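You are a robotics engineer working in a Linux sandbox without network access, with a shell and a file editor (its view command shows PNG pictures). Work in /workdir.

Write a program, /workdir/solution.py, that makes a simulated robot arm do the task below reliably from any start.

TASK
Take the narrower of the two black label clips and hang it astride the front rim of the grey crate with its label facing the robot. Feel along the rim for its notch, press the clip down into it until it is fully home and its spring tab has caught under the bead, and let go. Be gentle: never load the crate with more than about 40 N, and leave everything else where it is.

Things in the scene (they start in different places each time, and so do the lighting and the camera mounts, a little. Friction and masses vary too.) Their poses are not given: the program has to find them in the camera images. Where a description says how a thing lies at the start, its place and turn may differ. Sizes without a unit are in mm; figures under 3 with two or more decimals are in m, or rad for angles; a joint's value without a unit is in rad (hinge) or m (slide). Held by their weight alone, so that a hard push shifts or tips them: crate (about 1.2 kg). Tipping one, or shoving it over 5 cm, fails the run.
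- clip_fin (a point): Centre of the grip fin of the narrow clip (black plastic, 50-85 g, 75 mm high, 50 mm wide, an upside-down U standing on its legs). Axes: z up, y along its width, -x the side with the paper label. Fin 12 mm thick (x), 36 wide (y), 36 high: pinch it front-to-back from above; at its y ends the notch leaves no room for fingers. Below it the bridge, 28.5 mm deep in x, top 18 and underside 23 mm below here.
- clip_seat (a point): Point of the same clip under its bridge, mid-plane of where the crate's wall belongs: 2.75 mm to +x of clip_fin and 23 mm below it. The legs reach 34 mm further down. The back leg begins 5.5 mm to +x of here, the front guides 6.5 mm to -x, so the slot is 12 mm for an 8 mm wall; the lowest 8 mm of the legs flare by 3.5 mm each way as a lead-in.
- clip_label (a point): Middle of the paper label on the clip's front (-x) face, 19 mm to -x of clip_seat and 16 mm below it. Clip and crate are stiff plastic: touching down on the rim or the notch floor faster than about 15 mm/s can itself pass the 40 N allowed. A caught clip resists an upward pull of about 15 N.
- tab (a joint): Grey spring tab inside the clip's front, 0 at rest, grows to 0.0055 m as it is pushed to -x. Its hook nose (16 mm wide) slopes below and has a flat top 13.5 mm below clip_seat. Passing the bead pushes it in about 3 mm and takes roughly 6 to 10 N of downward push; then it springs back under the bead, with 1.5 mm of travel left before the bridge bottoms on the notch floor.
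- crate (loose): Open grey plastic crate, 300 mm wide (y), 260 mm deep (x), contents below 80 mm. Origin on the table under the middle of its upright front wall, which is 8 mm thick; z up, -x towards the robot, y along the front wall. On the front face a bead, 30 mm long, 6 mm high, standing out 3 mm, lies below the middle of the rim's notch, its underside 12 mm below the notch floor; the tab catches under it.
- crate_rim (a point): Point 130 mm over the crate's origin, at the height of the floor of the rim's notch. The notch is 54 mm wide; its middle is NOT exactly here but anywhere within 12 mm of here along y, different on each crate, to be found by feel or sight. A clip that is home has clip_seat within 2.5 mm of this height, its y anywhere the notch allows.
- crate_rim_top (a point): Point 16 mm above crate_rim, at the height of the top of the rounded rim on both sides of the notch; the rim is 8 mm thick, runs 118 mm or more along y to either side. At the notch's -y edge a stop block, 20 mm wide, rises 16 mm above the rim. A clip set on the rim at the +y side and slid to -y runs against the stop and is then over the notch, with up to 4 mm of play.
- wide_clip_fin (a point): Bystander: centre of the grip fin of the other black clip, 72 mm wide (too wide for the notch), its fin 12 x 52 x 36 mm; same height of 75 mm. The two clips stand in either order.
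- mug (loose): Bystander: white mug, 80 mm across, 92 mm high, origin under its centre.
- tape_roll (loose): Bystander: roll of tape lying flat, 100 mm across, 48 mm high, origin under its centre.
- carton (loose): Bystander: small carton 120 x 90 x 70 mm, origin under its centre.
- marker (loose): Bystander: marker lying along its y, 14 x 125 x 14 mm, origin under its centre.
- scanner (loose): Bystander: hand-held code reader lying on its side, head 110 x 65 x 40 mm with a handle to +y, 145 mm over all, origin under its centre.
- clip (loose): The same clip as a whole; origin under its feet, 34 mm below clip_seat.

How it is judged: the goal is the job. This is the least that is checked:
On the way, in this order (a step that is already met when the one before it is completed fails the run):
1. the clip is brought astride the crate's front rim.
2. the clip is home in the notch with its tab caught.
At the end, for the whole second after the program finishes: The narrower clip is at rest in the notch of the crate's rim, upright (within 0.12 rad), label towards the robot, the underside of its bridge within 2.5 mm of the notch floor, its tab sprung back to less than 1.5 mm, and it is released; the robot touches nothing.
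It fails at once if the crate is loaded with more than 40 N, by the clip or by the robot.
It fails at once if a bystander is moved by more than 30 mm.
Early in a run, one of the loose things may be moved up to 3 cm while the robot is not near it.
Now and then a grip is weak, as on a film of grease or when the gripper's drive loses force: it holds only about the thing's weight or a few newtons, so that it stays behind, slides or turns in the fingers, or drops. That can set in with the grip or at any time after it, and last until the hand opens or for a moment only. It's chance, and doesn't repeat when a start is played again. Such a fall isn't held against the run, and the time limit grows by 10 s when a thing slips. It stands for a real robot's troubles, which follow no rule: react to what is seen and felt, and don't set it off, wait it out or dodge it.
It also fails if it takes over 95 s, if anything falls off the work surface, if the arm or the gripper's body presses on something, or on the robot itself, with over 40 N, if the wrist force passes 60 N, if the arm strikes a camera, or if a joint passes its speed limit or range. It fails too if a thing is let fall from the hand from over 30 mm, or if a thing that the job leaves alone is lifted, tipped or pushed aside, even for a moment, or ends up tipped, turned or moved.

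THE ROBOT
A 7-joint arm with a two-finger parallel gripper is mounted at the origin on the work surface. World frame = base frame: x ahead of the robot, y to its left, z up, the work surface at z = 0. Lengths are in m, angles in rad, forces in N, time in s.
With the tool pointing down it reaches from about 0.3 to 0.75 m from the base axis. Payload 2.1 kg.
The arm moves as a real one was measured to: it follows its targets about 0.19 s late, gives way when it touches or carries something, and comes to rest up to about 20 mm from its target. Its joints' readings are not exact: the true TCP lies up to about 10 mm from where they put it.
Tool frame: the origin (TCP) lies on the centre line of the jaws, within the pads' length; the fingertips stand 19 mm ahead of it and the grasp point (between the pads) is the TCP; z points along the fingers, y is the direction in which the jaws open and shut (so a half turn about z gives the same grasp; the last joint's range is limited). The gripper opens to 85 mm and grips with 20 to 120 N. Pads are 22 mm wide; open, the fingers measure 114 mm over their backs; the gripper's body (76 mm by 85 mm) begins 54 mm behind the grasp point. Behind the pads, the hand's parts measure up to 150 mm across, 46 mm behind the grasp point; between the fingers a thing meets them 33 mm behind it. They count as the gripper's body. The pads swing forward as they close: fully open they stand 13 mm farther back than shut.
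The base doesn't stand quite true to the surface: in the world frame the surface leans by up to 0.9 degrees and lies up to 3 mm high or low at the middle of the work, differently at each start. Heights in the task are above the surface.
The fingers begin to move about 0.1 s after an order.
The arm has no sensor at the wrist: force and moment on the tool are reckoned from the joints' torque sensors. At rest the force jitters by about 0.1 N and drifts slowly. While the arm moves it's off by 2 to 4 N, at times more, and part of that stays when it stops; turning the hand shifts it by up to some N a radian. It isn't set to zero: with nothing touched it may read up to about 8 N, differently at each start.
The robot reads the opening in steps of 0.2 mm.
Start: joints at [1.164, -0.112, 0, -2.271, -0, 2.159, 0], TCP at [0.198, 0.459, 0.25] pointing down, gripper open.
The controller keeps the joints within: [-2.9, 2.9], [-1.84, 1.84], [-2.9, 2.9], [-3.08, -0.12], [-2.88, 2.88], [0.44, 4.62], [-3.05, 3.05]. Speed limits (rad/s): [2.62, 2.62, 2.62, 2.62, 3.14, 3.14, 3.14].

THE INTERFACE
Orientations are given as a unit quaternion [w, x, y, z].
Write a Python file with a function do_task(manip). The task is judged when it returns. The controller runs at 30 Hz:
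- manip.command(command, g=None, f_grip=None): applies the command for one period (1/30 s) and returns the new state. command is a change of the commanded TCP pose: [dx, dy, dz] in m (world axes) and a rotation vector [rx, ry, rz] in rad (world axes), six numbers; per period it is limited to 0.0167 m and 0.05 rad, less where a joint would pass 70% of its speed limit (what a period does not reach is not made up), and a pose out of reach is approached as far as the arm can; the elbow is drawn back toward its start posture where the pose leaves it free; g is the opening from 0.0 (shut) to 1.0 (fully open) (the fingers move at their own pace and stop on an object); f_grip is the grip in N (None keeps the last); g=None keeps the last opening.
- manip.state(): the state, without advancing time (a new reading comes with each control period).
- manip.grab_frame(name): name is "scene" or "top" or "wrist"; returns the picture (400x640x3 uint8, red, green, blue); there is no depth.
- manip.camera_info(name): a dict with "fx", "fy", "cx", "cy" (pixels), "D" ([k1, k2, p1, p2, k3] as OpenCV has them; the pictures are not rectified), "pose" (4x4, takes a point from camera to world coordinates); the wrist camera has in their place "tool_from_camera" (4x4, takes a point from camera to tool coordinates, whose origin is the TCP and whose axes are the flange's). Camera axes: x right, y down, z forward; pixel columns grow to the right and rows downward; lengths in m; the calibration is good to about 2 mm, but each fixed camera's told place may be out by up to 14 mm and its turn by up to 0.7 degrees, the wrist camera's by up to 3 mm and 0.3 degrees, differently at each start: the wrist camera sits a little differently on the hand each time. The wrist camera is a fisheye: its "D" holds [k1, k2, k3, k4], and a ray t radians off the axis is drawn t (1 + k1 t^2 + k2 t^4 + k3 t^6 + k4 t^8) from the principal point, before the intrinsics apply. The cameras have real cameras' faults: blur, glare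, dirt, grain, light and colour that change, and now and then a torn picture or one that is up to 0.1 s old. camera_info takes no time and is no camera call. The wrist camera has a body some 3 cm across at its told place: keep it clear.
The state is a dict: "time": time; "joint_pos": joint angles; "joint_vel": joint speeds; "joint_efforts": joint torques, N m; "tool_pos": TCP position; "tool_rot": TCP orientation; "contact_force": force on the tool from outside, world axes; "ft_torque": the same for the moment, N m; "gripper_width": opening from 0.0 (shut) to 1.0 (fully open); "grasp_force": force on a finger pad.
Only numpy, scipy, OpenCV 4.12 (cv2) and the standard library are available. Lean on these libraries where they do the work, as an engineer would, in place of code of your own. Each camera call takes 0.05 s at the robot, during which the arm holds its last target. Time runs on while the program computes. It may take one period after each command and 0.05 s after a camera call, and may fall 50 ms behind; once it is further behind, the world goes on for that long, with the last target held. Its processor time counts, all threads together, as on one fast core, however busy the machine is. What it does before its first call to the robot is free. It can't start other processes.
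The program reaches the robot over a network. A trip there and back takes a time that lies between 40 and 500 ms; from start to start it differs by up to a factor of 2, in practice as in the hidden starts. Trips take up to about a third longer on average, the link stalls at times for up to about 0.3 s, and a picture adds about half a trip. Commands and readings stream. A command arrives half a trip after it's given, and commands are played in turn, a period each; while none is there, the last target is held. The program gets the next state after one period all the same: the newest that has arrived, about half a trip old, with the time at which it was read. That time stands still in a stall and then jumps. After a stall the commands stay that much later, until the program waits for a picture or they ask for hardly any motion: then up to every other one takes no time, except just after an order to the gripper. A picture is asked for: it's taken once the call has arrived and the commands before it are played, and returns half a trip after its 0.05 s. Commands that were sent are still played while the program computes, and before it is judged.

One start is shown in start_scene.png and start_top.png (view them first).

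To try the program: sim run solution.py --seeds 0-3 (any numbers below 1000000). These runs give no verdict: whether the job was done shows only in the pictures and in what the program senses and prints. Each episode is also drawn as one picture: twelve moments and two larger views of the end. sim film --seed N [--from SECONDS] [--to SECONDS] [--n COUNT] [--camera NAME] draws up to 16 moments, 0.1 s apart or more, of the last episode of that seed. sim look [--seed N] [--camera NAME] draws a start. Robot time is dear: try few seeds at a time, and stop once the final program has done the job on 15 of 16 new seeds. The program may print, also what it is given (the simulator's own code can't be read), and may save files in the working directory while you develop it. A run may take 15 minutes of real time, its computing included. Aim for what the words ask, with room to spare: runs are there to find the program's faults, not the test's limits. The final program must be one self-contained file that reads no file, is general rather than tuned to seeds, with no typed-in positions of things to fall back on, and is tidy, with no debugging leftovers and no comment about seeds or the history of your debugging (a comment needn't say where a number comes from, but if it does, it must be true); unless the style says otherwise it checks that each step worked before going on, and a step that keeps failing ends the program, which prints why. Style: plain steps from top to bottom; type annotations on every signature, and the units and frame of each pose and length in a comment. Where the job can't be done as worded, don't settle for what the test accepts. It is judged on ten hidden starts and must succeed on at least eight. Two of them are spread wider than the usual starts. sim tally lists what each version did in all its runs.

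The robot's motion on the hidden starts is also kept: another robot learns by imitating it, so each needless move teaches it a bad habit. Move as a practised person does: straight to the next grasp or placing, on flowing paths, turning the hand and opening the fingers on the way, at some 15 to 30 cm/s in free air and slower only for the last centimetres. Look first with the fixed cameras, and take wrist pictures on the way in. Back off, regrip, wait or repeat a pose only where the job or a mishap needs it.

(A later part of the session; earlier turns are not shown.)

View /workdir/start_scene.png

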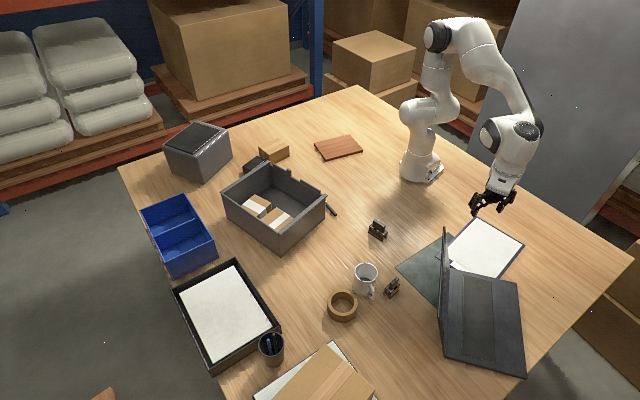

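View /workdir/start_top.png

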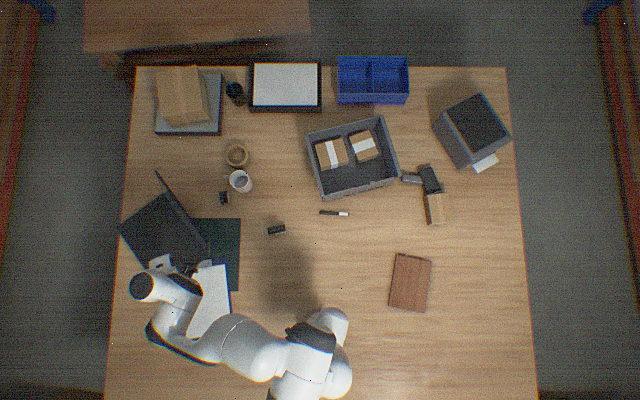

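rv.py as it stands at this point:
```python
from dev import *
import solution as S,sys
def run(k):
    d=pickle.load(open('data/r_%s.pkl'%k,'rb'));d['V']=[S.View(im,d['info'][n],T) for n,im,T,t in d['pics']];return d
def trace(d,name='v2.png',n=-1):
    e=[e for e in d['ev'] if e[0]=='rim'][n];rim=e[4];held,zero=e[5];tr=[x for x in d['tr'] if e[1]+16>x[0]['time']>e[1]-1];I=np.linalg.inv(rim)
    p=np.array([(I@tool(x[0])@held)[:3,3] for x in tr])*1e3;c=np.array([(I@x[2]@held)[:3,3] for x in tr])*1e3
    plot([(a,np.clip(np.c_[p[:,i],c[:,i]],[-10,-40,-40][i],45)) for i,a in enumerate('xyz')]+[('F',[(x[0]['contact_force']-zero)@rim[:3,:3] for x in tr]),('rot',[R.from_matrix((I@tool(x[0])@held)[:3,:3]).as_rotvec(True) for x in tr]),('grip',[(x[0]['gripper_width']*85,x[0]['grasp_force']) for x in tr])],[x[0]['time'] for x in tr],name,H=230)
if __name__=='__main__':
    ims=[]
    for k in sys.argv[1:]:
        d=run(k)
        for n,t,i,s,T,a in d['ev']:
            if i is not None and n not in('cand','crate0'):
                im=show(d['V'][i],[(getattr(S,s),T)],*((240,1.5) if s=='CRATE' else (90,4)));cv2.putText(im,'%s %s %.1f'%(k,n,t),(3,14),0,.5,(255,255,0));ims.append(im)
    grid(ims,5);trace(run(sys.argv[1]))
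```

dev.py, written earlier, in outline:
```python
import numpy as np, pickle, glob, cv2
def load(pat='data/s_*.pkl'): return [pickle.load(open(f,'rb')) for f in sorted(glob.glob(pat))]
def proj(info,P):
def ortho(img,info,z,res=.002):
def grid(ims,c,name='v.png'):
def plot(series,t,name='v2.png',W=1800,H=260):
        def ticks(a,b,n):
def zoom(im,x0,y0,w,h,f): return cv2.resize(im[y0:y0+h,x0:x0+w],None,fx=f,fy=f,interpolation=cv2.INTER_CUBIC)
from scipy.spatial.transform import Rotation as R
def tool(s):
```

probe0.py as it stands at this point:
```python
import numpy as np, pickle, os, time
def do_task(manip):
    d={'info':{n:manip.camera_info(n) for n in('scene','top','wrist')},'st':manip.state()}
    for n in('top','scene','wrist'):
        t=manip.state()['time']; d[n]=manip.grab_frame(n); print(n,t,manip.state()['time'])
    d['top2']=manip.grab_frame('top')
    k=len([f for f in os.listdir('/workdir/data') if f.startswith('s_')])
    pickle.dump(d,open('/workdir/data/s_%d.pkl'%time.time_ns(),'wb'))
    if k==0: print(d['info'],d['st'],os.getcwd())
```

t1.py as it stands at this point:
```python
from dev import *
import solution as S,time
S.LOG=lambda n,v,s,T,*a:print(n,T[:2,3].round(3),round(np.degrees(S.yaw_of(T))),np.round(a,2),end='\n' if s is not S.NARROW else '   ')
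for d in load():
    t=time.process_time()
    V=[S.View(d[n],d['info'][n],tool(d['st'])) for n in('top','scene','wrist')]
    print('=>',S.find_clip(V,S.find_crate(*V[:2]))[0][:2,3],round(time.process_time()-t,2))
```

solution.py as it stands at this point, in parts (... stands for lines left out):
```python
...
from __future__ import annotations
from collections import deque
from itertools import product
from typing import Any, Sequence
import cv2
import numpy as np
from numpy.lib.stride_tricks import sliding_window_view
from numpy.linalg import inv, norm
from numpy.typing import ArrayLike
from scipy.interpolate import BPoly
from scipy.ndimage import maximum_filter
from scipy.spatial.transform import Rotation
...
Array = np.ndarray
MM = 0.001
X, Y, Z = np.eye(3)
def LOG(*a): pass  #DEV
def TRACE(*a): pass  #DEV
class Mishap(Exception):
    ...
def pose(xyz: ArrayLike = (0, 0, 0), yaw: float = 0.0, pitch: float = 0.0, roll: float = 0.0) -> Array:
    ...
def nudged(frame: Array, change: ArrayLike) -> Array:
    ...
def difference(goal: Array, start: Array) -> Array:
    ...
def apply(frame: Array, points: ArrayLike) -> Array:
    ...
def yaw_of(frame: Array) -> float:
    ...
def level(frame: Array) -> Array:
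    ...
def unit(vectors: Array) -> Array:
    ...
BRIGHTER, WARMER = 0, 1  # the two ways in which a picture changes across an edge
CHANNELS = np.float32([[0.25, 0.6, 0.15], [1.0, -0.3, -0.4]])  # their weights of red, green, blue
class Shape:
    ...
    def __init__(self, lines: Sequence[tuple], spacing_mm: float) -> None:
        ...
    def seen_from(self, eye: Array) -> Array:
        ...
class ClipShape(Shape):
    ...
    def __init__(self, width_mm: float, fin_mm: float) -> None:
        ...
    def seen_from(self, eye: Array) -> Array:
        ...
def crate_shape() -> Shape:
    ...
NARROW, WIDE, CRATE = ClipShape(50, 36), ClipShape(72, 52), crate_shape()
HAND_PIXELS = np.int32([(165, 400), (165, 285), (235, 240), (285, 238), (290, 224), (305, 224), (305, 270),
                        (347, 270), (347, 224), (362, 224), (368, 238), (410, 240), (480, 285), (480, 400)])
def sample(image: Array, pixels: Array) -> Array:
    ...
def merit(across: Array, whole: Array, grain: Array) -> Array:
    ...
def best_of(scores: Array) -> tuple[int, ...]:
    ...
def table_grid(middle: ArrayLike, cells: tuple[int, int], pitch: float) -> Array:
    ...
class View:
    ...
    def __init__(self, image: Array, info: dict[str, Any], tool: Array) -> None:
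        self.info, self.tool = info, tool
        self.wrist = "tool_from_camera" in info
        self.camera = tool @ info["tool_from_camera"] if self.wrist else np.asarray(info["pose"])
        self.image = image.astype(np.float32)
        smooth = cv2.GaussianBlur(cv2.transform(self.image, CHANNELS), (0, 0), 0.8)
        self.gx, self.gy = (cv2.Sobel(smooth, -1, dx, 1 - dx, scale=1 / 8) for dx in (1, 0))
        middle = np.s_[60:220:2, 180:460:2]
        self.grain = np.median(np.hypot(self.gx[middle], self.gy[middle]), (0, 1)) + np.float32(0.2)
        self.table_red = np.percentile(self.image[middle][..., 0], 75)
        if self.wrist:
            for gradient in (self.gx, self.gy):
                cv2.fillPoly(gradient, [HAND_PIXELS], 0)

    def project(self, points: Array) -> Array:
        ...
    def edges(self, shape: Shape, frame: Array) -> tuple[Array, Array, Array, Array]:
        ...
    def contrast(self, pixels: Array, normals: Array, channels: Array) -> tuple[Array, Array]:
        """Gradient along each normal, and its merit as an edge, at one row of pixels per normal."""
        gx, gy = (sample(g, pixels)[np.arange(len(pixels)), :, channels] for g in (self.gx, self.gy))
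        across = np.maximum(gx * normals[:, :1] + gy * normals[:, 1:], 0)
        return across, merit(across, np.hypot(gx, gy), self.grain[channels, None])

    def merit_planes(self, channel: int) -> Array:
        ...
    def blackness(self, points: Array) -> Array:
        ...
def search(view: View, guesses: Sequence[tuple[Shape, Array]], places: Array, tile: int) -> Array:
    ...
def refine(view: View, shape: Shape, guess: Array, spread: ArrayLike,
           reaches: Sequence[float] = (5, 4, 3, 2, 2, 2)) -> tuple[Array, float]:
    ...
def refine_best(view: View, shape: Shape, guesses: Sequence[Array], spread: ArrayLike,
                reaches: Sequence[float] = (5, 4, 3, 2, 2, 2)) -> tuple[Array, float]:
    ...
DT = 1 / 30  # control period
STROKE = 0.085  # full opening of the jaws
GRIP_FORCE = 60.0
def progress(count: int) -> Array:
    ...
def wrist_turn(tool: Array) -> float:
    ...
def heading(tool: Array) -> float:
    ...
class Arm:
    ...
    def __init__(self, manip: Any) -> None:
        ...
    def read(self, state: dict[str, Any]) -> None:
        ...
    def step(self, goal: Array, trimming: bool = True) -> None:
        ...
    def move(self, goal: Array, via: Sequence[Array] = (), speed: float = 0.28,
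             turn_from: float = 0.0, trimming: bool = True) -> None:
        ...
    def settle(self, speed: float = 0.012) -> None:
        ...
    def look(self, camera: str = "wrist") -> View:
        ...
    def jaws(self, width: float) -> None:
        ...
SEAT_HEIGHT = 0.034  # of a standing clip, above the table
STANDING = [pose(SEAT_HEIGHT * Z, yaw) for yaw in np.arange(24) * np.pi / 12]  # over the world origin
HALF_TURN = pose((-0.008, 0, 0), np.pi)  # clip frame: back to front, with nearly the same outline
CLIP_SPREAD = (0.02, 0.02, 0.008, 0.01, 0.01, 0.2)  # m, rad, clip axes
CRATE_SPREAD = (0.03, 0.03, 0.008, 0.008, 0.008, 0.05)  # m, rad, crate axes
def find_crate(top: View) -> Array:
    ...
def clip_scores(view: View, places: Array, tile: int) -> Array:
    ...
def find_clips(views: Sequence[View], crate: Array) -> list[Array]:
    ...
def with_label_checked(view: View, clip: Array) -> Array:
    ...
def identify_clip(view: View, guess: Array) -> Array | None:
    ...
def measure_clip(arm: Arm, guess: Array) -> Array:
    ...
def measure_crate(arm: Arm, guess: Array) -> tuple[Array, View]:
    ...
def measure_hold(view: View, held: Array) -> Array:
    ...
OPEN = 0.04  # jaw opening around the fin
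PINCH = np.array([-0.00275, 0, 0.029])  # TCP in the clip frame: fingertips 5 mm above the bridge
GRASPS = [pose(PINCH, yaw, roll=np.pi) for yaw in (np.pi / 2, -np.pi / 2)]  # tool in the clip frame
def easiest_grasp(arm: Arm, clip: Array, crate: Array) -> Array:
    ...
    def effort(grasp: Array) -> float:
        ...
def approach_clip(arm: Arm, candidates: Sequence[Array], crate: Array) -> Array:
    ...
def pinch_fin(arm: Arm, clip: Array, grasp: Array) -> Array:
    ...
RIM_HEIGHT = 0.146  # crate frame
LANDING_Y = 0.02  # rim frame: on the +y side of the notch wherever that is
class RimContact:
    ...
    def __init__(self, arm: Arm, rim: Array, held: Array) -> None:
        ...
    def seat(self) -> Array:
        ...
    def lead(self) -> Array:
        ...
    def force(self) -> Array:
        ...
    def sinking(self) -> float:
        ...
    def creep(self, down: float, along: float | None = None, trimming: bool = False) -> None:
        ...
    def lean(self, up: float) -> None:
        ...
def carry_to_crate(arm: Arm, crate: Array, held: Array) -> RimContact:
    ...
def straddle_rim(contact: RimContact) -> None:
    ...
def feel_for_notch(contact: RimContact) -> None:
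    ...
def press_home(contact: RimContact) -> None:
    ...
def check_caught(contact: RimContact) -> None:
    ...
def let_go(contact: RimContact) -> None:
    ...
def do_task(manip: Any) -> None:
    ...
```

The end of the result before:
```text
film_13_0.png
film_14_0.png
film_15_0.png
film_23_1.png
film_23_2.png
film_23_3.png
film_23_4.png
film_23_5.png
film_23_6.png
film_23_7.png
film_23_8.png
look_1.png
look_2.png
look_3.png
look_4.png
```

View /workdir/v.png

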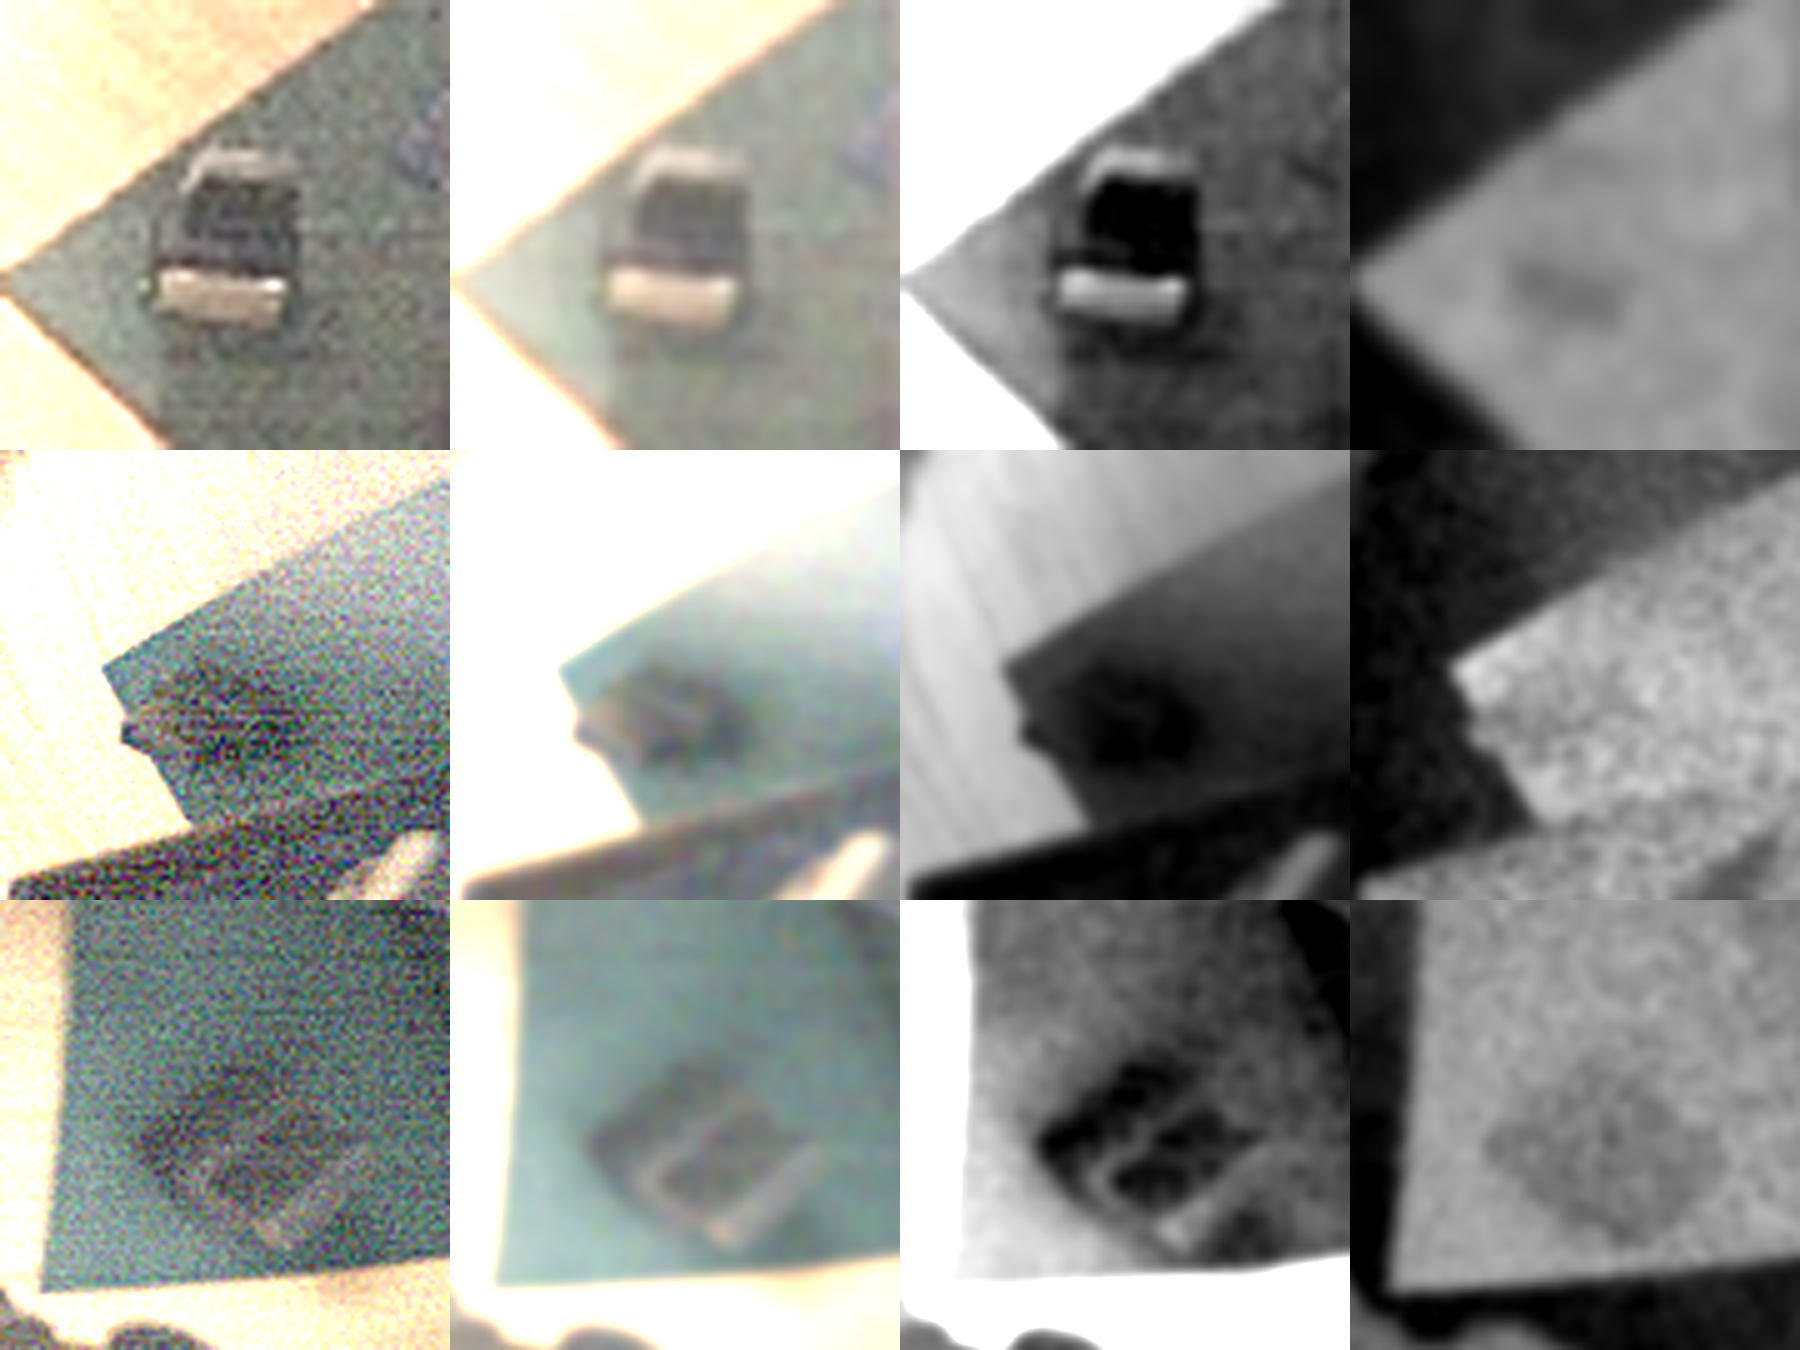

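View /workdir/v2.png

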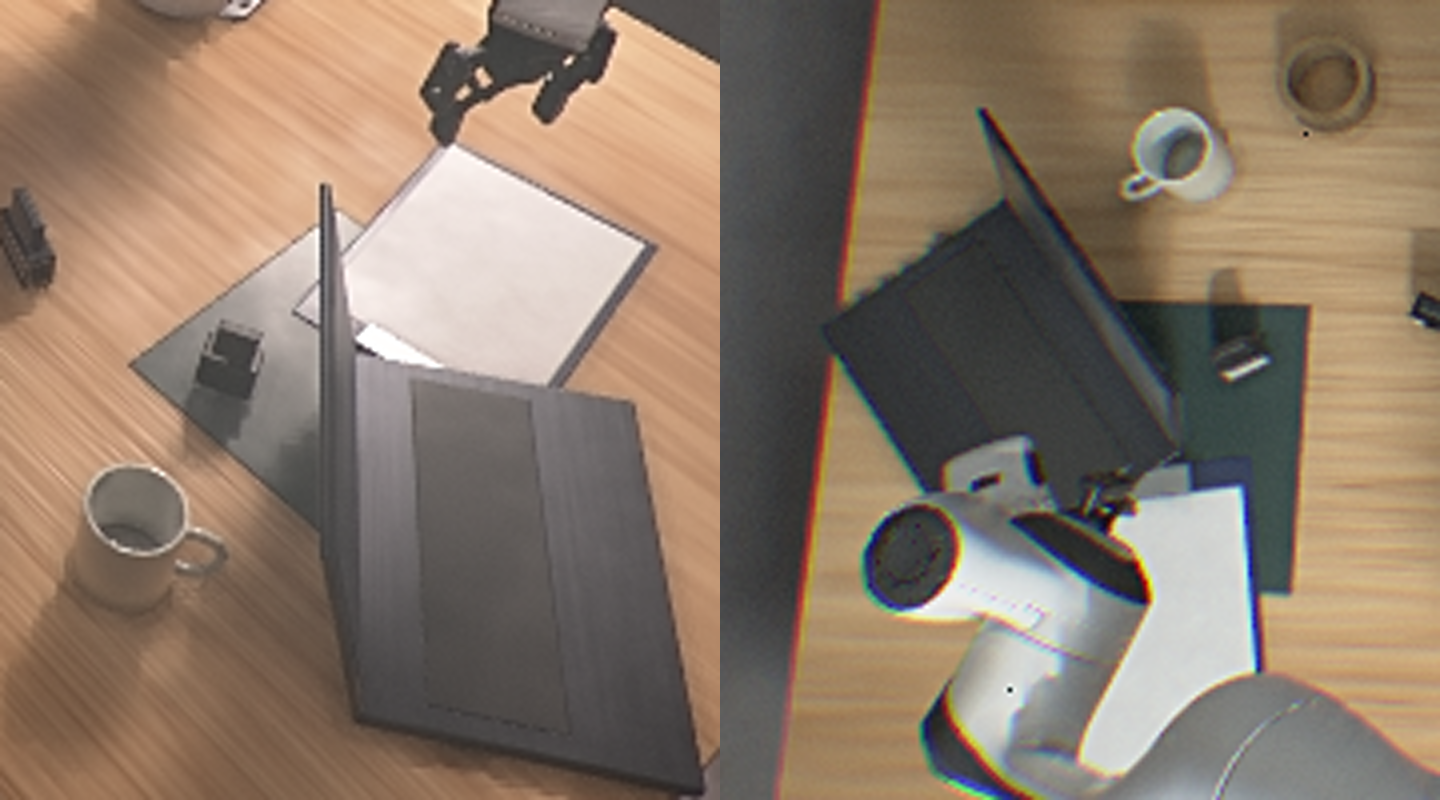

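```bash
cd /workdir; cat > t4.py <<'E'
from rv import *
from scipy.optimize import least_squares
d=load()[7];V=[S.View(d[n],d['info'][n],tool(d['st'])) for n in('top','scene','wrist')]
for px in ([(214.3,239),(451.3,216),(184,238)],[(165.5,167),(451,308)],[(214,253),(458,260)],[(171,190),(458.5,349)]):
    r=least_squares(lambda p:np.concatenate([v.project(p)-q for v,q in zip(V,px)]),[.4,.4,.2]);print(r.x.round(3),r.fun.round(1))
d=run('98428')
for s,g,c,t in d['tr'][10:40:2]:print(s['time'],s['tool_pos'].round(3),round(np.degrees(S.heading(tool(s)))),s['contact_force'].round(1))
E
python3 t4.py; for s in $(seq 100 135); do sim look --seed $s --camera top >/dev/null; done; python3 -c "
from dev import *
grid([zoom(cv2.imread('pics/look_%d.png'%i)[...,::-1],170,120,150,150,2) for i in range(5,41)],6)"
```

View /workdir/v.png

View /workdir/pics/film_23_7.png

```text
[0.335 0.411 0.242] [-4.1 -1.8 -2.9 -2.5  1.  -0.6]
[0.588 0.618 0.231] [-2.1  1.3 -1.7 -0. ]
[0.283 0.472 0.011] [-2.   1.2 -2.  -0. ]
[0.546 0.679 0.02 ] [-1.2  0.7 -0.9 -0. ]
1.525 [0.198 0.458 0.247] 68 [-0.9 -0.9  0.5]
1.5917 [0.201 0.455 0.245] 70 [-0.9 -0.8  1.1]
1.6583 [0.207 0.45  0.239] 73 [-2.6 -0.7  1.8]
1.725 [0.215 0.444 0.232] 76 [-1.8 -0.9  1.5]
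1.7833 [0.225 0.436 0.224] 80 [-1.   0.5  0.7]
1.8583 [0.239 0.425 0.212] 85 [-0.2  0.7  1. ]
1.925 [0.252 0.415 0.202] 90 [-1.   0.5 -0.1]
1.9833 [0.263 0.406 0.193] 94 [-0.6 -0.6  0.4]
2.05 [0.275 0.395 0.183] 99 [-0.6  0.7  0.8]
2.125 [0.277 0.386 0.174] 105 [-18.6  -4.1  12.8]
```

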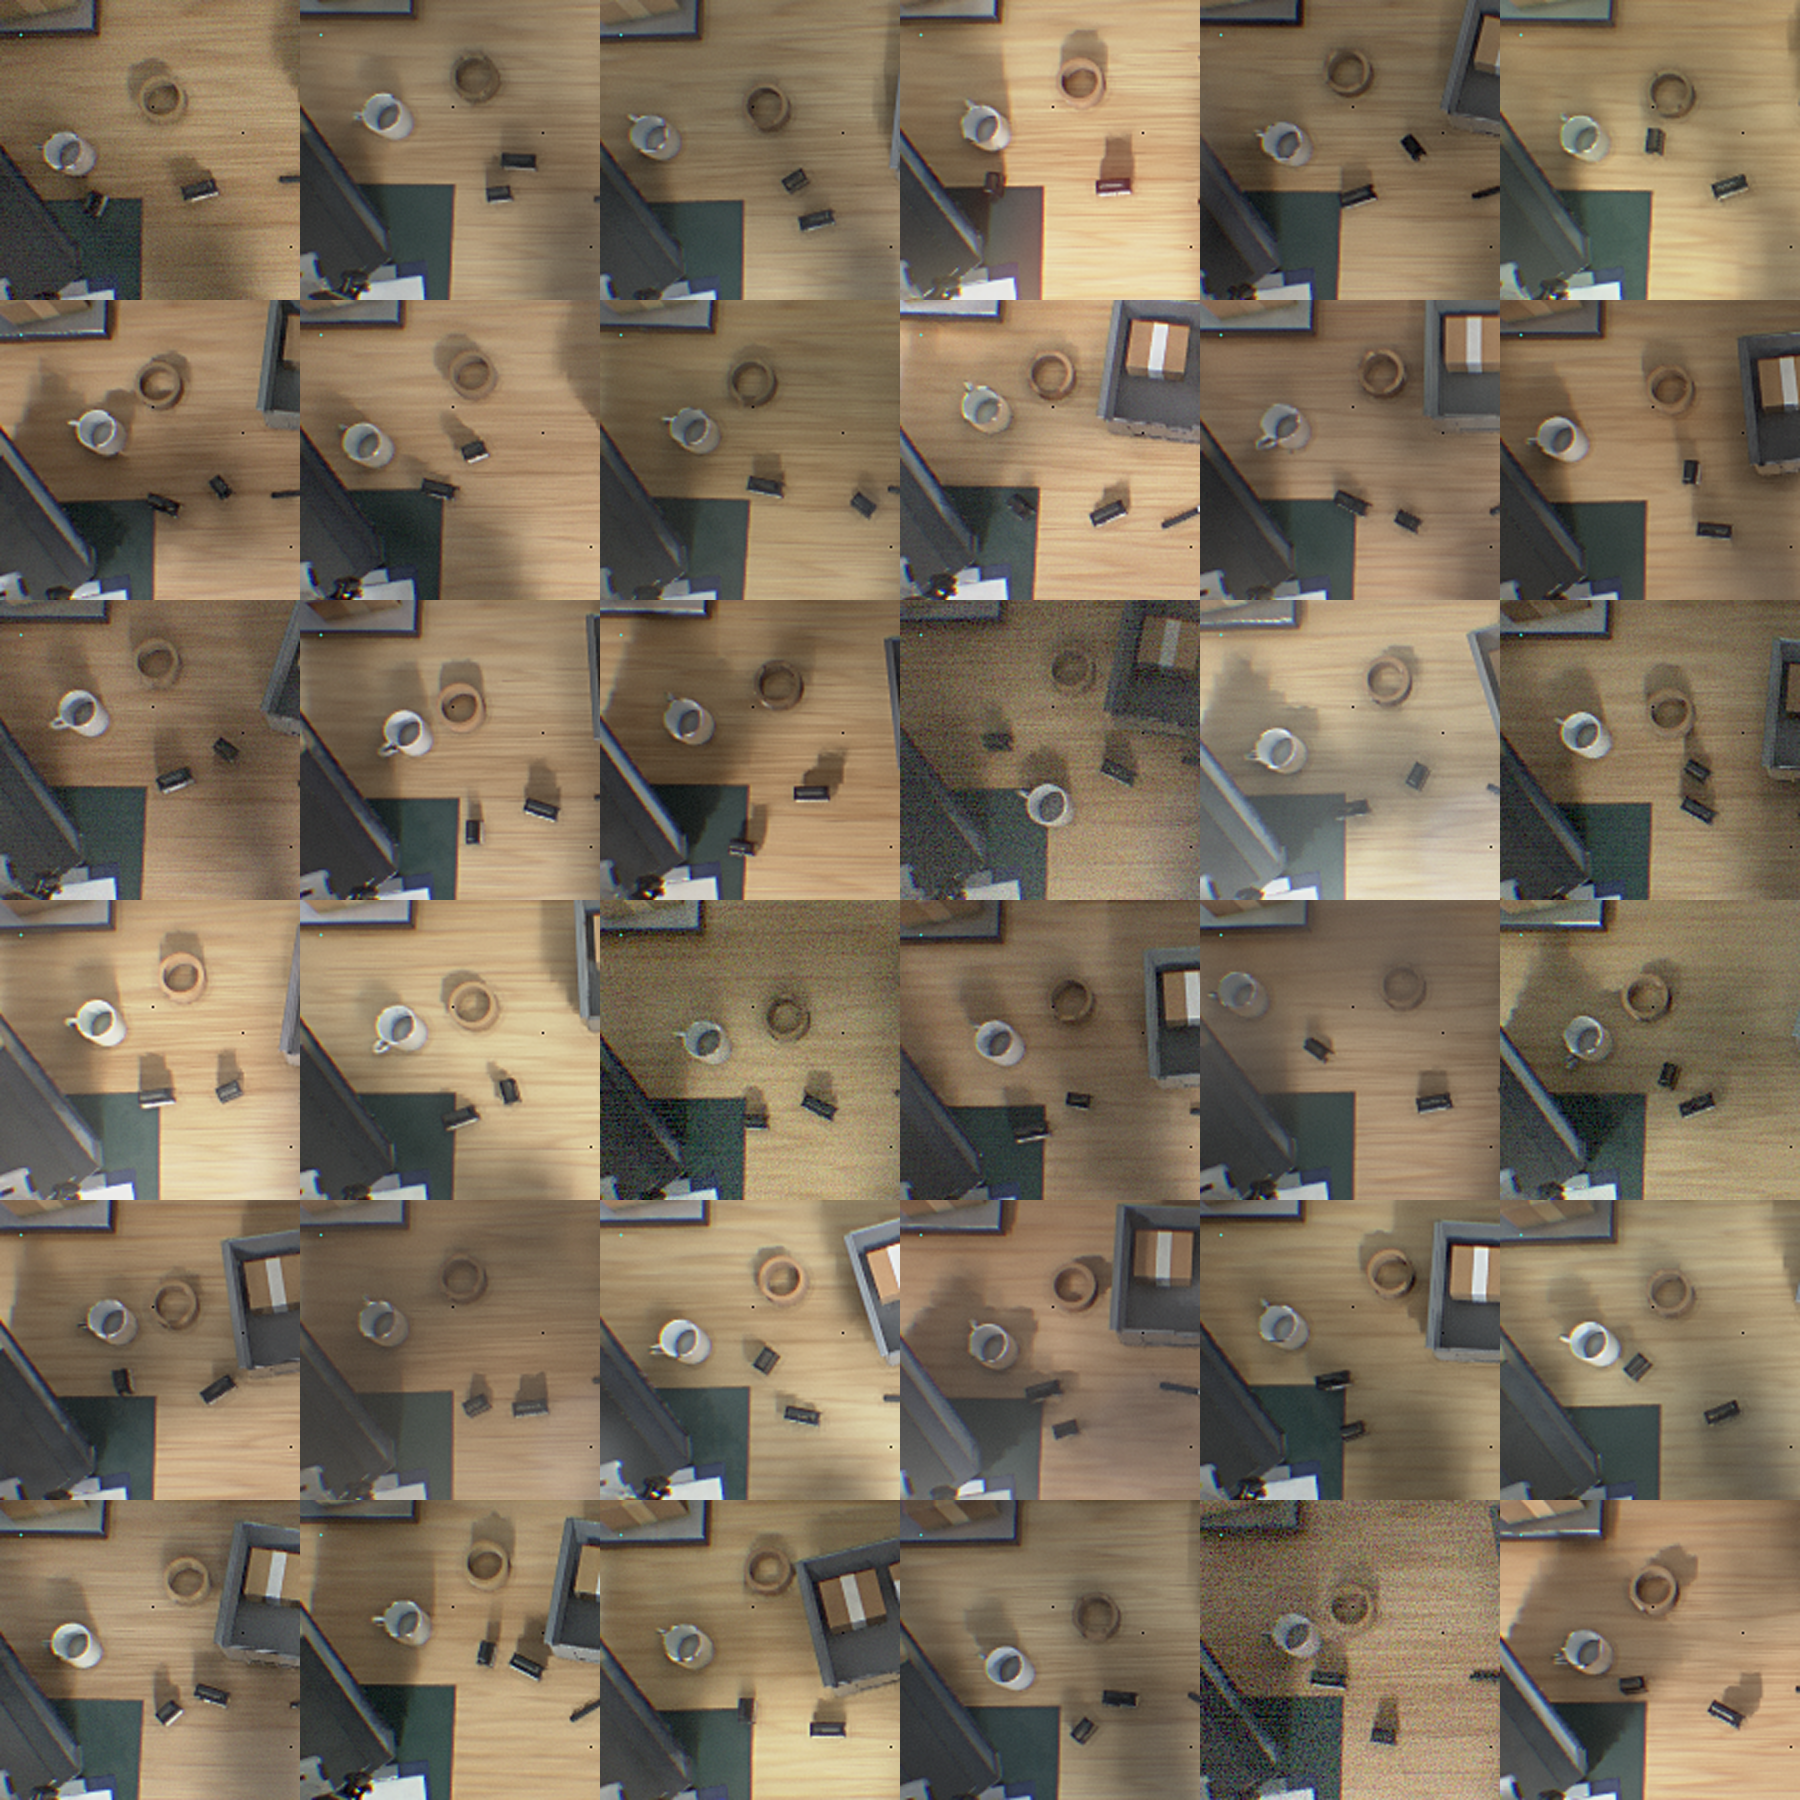

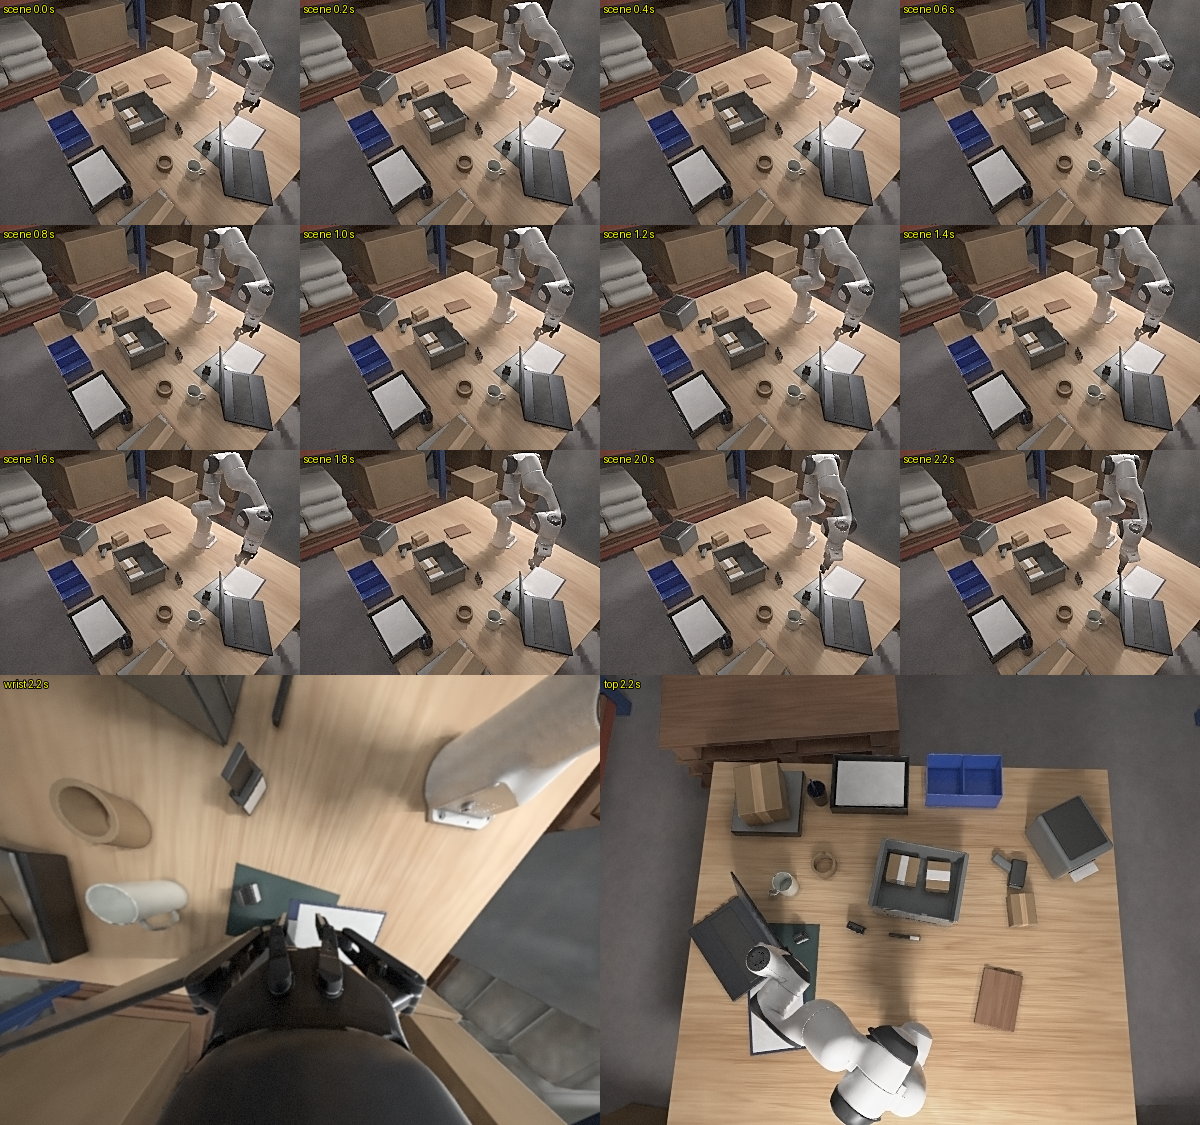

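```bash
cd /workdir; for s in 100 103 109 114 115 116 120 132 134; do sim run probe0.py --seeds $s | head -1; done
python3 - <<'E'
s=open('solution.py').read()
s=s.replace('''        smooth = cv2.GaussianBlur(cv2.transform(self.image, CHANNELS), (0, 0), 0.8)
''','''        middle = np.s_[60:220:2, 180:460:2]
        table = self.image[middle].reshape(-1, 3)
        table = table[table[:, 0] - table[:, 2] >= np.percentile(table[:, 0] - table[:, 2], 60)]
        self.table_red, table_green, _ = table.mean(0)
        smooth = cv2.GaussianBlur(cv2.transform(self.image, CHANNELS), (0, 0), 0.8)
        green = self.image[..., 1] * (self.table_red / table_green / 1.27) - self.image[..., 0]
        smooth[..., BRIGHTER] += KG * np.maximum(cv2.GaussianBlur(green, (0, 0), SG), 0)
''').replace('''        middle = np.s_[60:220:2, 180:460:2]
        self.grain''','''        self.grain''').replace('''        self.table_red = np.percentile(self.image[middle][..., 0], 75)
''','').replace('def TRACE','KG,SG=2.5,1.3  #DEV\ndef TRACE')
open('solution.py','w').write(s)
E
cat > t1.py <<'E'
from dev import *
import solution as S,time,sys
S.KG,S.SG=map(float,sys.argv[1:3])
S.LOG=lambda n,v,s,T,*a:n=='cand' and print(T[:2,3].round(3),round(np.degrees(S.yaw_of(T))),np.round(a,2),end='\t')
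ims=[]
for i,d in enumerate(load()):
    V=[S.View(d[n],d['info'][n],tool(d['st'])) for n in('top','scene','wrist')]
    print(i,end=' ');c=S.find_clips(V,S.find_crate(V[0]))[0];print()
    if i in(6,7,2) or i>11: ims+=[show(v,[(S.NARROW,c)],50,4) for v in V]
grid(ims,9,'v_%s.png'%sys.argv[1])
E
export OPENBLAS_NUM_THREADS=1; python3 t1.py 0 1 >o0 & python3 t1.py 2.5 1.3 >o1 & python3 t1.py 4 1.0 >o2 & python3 t1.py 1.5 1.0 >o3; wait; tail -n 30 o0 o1 o2 o3
```

View /workdir/v_2.5.png

```text
seed 100: ran (1.8 s)
seed 103: ran (1.81 s)
seed 109: ran (1.97 s)
seed 114: ran (2.01 s)
seed 115: ran (2.11 s)
seed 116: ran (1.82 s)
seed 120: ran (1.83 s)
seed 132: ran (1.79 s)
seed 134: ran (1.89 s)
==> o0 <==
0 [0.438 0.218] 120 [3.91 2.07 1.88]	[0.466 0.366] 0 [3.43 1.55 1.84]	
1 [0.578 0.266] 60 [4.36 2.27 1.94]	[0.45  0.154] 0 [3.74 1.8  2.1 ]	
2 [0.526 0.362] -90 [3.67 1.74 1.53]	[0.682 0.334] 60 [3.47 1.54 1.47]	
3 [0.538 0.23 ] 75 [4.49 2.34 2.09]	[0.47  0.298] 0 [3.87 1.78 2.15]	
4 [0.494 0.27 ] 90 [4.24 2.13 2.03]	[0.446 0.35 ] 0 [3.82 1.78 2.11]	
5 [0.498 0.178] 90 [4.35 2.4  1.81]	[0.478 0.342] 0 [3.53 1.71 1.95]	
6 [0.394 0.358] -90 [3.83 1.46 1.53]	[0.462 0.138] -15 [3.66 2.13 2.38]	
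7 [0.418 0.414] 30 [3.65 1.75 1.34]	[0.282 0.426] 0 [3.23 1.34 1.15]	
8 [0.51 0.31] 30 [3.87 1.84 1.47]	[0.414 0.498] -45 [3.36 1.33 1.37]	
9 [0.478 0.274] 60 [4.35 2.32 1.93]	[0.502 0.35 ] 0 [3.66 1.73 2.03]	
10 [0.514 0.162] 45 [4.51 2.26 1.88]	[0.494 0.342] -15 [3.77 1.88 2.25]	
11 [0.454 0.278] 90 [4.2 2.1 1.9]	[0.47  0.358] 0 [3.7  1.81 2.11]	
12 [0.454 0.446] 75 [3.66 1.54 1.29]	[0.262 0.374] -165 [3.44 1.32 1.26]	
13 [0.474 0.446] -90 [3.77 1.6  1.6 ]	[ 0.418 -0.002] -30 [3.66 1.49 1.52]	
14 [0.422 0.382] 0 [3.93 1.57 1.44]	[0.394 0.058] -150 [3.73 1.37 1.43]	
15 [0.334 0.346] -15 [4.06 1.77 1.49]	[0.654 0.274] 45 [3.65 1.36 1.47]	
16 [0.566 0.446] 0 [3.63 1.67 1.45]	[0.286 0.362] 90 [3.2  1.24 1.36]	
17 [0.498 0.182] 60 [3.92 2.14 1.77]	[0.434 0.33 ] 0 [3.39 1.62 1.78]	
18 [0.414 0.314] 0 [4.48 2.13 1.75]	[0.33  0.458] -60 [3.8  1.46 1.43]	
19 [0.462 0.354] 90 [4.36 2.07 1.87]	[0.418 0.174] 0 [3.8  1.93 2.29]	
20 [0.382 0.246] -15 [3.92 1.91 1.5 ]	[0.27  0.362] 90 [3.37 1.37 1.47]	

==> o1 <==
0 [0.438 0.218] 120 [3.9  2.06 1.87]	[0.47  0.362] 0 [3.41 1.54 1.84]	
1 [0.578 0.266] 60 [4.34 2.26 1.93]	[0.45  0.154] 0 [3.72 1.79 2.08]	
2 [0.526 0.362] -90 [3.65 1.73 1.52]	[0.682 0.334] 60 [3.46 1.53 1.47]	
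3 [0.538 0.23 ] 75 [4.48 2.34 2.08]	[0.47  0.298] 0 [3.86 1.78 2.14]	
4 [0.494 0.27 ] 90 [4.27 2.13 2.03]	[0.446 0.35 ] 0 [3.8  1.78 2.14]	
5 [0.498 0.178] 90 [4.34 2.39 1.81]	[0.478 0.342] 0 [3.51 1.71 1.95]	
6 [0.398 0.358] -90 [3.81 1.44 1.55]	[0.462 0.138] -15 [3.68 2.12 2.37]	
7 [0.418 0.414] 30 [3.73 1.85 1.43]	[0.282 0.426] 0 [3.32 1.44 1.28]	
8 [0.51 0.31] 30 [3.88 1.83 1.47]	[0.286 0.426] 0 [3.43 1.38 1.17]	
9 [0.478 0.274] 60 [4.32 2.31 1.92]	[0.502 0.35 ] 0 [3.63 1.71 2.01]	
10 [0.514 0.162] 45 [4.49 2.25 1.87]	[0.494 0.342] -15 [3.75 1.88 2.24]	
11 [0.454 0.278] 90 [4.2  2.09 1.89]	[0.47  0.358] 0 [3.69 1.8  2.11]	
12 [0.454 0.446] 75 [3.69 1.58 1.3 ]	[0.27  0.374] 0 [3.45 1.34 1.32]	
13 [0.474 0.446] -90 [3.76 1.59 1.6 ]	[ 0.418 -0.002] -30 [3.65 1.49 1.51]	
14 [0.418 0.374] 135 [3.97 1.61 1.45]	[0.394 0.058] -150 [3.72 1.36 1.42]	
15 [0.334 0.346] -15 [4.13 1.84 1.52]	[0.654 0.274] 45 [3.64 1.36 1.46]	
16 [0.566 0.446] 0 [3.61 1.66 1.43]	[0.414 0.458] 60 [3.26 1.31 1.21]	
17 [0.498 0.182] 60 [3.92 2.13 1.76]	[0.434 0.33 ] 0 [3.38 1.62 1.79]	
18 [0.414 0.314] 0 [4.55 2.21 1.77]	[0.33  0.458] -60 [3.82 1.48 1.5 ]	
19 [0.462 0.354] 90 [4.39 2.1  1.91]	[0.418 0.174] 0 [3.83 1.92 2.28]	
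20 [0.382 0.246] -15 [3.89 1.9  1.49]	[0.27  0.362] 90 [3.36 1.37 1.5 ]	

==> o2 <==
0 [0.438 0.218] 120 [3.85 2.05 1.86]	[0.458 0.362] 0 [3.39 1.53 1.8 ]	
1 [0.578 0.266] 60 [4.3  2.25 1.92]	[0.45  0.154] 0 [3.71 1.79 2.06]	
2 [0.526 0.362] -90 [3.64 1.72 1.52]	[0.682 0.334] 60 [3.45 1.53 1.46]	
3 [0.538 0.23 ] 75 [4.47 2.33 2.08]	[0.47  0.298] 0 [3.85 1.77 2.14]	
4 [0.494 0.27 ] 90 [4.26 2.12 2.02]	[0.446 0.35 ] 0 [3.79 1.77 2.14]	
5 [0.498 0.178] 90 [4.33 2.39 1.8 ]	[0.478 0.342] 0 [3.51 1.71 1.94]	
6 [0.402 0.358] -90 [3.83 1.47 1.58]	[0.462 0.138] -15 [3.7  2.12 2.36]	
7 [0.418 0.414] 30 [3.8  1.93 1.46]	[0.282 0.426] 0 [3.39 1.52 1.39]	
8 [0.51 0.31] 30 [3.86 1.82 1.45]	[0.286 0.426] 0 [3.49 1.46 1.21]	
9 [0.478 0.274] 60 [4.27 2.3  1.91]	[0.502 0.35 ] 0 [3.6  1.69 1.97]	
10 [0.514 0.162] 45 [4.47 2.24 1.86]	[0.494 0.342] -15 [3.74 1.87 2.23]	
11 [0.454 0.278] 90 [4.2  2.08 1.88]	[0.47  0.358] 0 [3.68 1.79 2.12]	
12 [0.458 0.45 ] 75 [3.7  1.6  1.31]	[0.274 0.37 ] 0 [3.49 1.39 1.38]	
13 [0.474 0.446] -90 [3.75 1.59 1.59]	[ 0.418 -0.002] -30 [3.65 1.48 1.51]	
14 [0.418 0.374] 135 [4.01 1.66 1.49]	[0.394 0.058] -150 [3.7  1.35 1.41]	
15 [0.334 0.346] -15 [4.13 1.85 1.54]	[0.418 0.366] -90 [3.67 1.38 1.39]	
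16 [0.566 0.446] 0 [3.59 1.65 1.41]	[0.29  0.362] 90 [3.32 1.38 1.48]	
17 [0.498 0.182] 60 [3.92 2.12 1.75]	[0.434 0.33 ] 0 [3.38 1.62 1.8 ]	
18 [0.414 0.314] 0 [4.54 2.21 1.84]	[0.442 0.198] 150 [3.86 2.03 2.33]	
19 [0.462 0.354] 90 [4.41 2.13 1.94]	[0.418 0.174] 0 [3.86 1.91 2.28]	
20 [0.382 0.246] -15 [3.85 1.88 1.46]	[0.27  0.362] 90 [3.42 1.45 1.55]	

==> o3 <==
0 [0.438 0.218] 120 [3.89 2.06 1.87]	[0.47  0.362] 0 [3.41 1.54 1.83]	
1 [0.578 0.266] 60 [4.34 2.26 1.93]	[0.45  0.154] 0 [3.72 1.79 2.08]	
2 [0.526 0.362] -90 [3.66 1.73 1.52]	[0.682 0.334] 60 [3.46 1.53 1.47]	
3 [0.538 0.23 ] 75 [4.48 2.34 2.09]	[0.47  0.298] 0 [3.86 1.78 2.14]	
4 [0.494 0.27 ] 90 [4.27 2.13 2.03]	[0.446 0.35 ] 0 [3.81 1.78 2.14]	
5 [0.498 0.178] 90 [4.35 2.4  1.81]	[0.478 0.342] 0 [3.52 1.71 1.95]	
6 [0.402 0.358] -90 [3.82 1.45 1.55]	[0.462 0.138] -15 [3.68 2.12 2.37]	
7 [0.418 0.414] 30 [3.71 1.82 1.36]	[0.282 0.426] 0 [3.29 1.41 1.25]	
8 [0.51 0.31] 30 [3.87 1.84 1.47]	[0.286 0.426] 0 [3.37 1.34 1.14]	
9 [0.478 0.274] 60 [4.32 2.31 1.92]	[0.502 0.35 ] 0 [3.64 1.71 2.01]	
10 [0.514 0.162] 45 [4.5  2.26 1.88]	[0.494 0.342] -15 [3.76 1.88 2.24]	
11 [0.454 0.278] 90 [4.2  2.09 1.89]	[0.47  0.358] 0 [3.69 1.8  2.11]	
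12 [0.454 0.446] 75 [3.68 1.57 1.29]	[0.262 0.374] -165 [3.44 1.32 1.29]	
13 [0.474 0.446] -90 [3.77 1.6  1.6 ]	[ 0.418 -0.002] -30 [3.66 1.49 1.52]	
14 [0.418 0.374] 135 [3.96 1.6  1.44]	[0.394 0.058] -150 [3.72 1.36 1.42]	
15 [0.334 0.346] -15 [4.12 1.83 1.51]	[0.654 0.274] 45 [3.64 1.36 1.47]	
16 [0.566 0.446] 0 [3.61 1.66 1.43]	[0.29  0.362] 90 [3.23 1.28 1.42]	
17 [0.498 0.182] 60 [3.92 2.13 1.76]	[0.434 0.33 ] 0 [3.38 1.62 1.79]	
18 [0.414 0.314] 0 [4.53 2.2  1.76]	[0.33  0.458] -60 [3.81 1.48 1.47]	
19 [0.462 0.354] 90 [4.39 2.1  1.91]	[0.418 0.174] 0 [3.83 1.92 2.29]	
20 [0.382 0.246] -15 [3.89 1.9  1.49]	[0.27  0.362] 90 [3.36 1.37 1.49]
```

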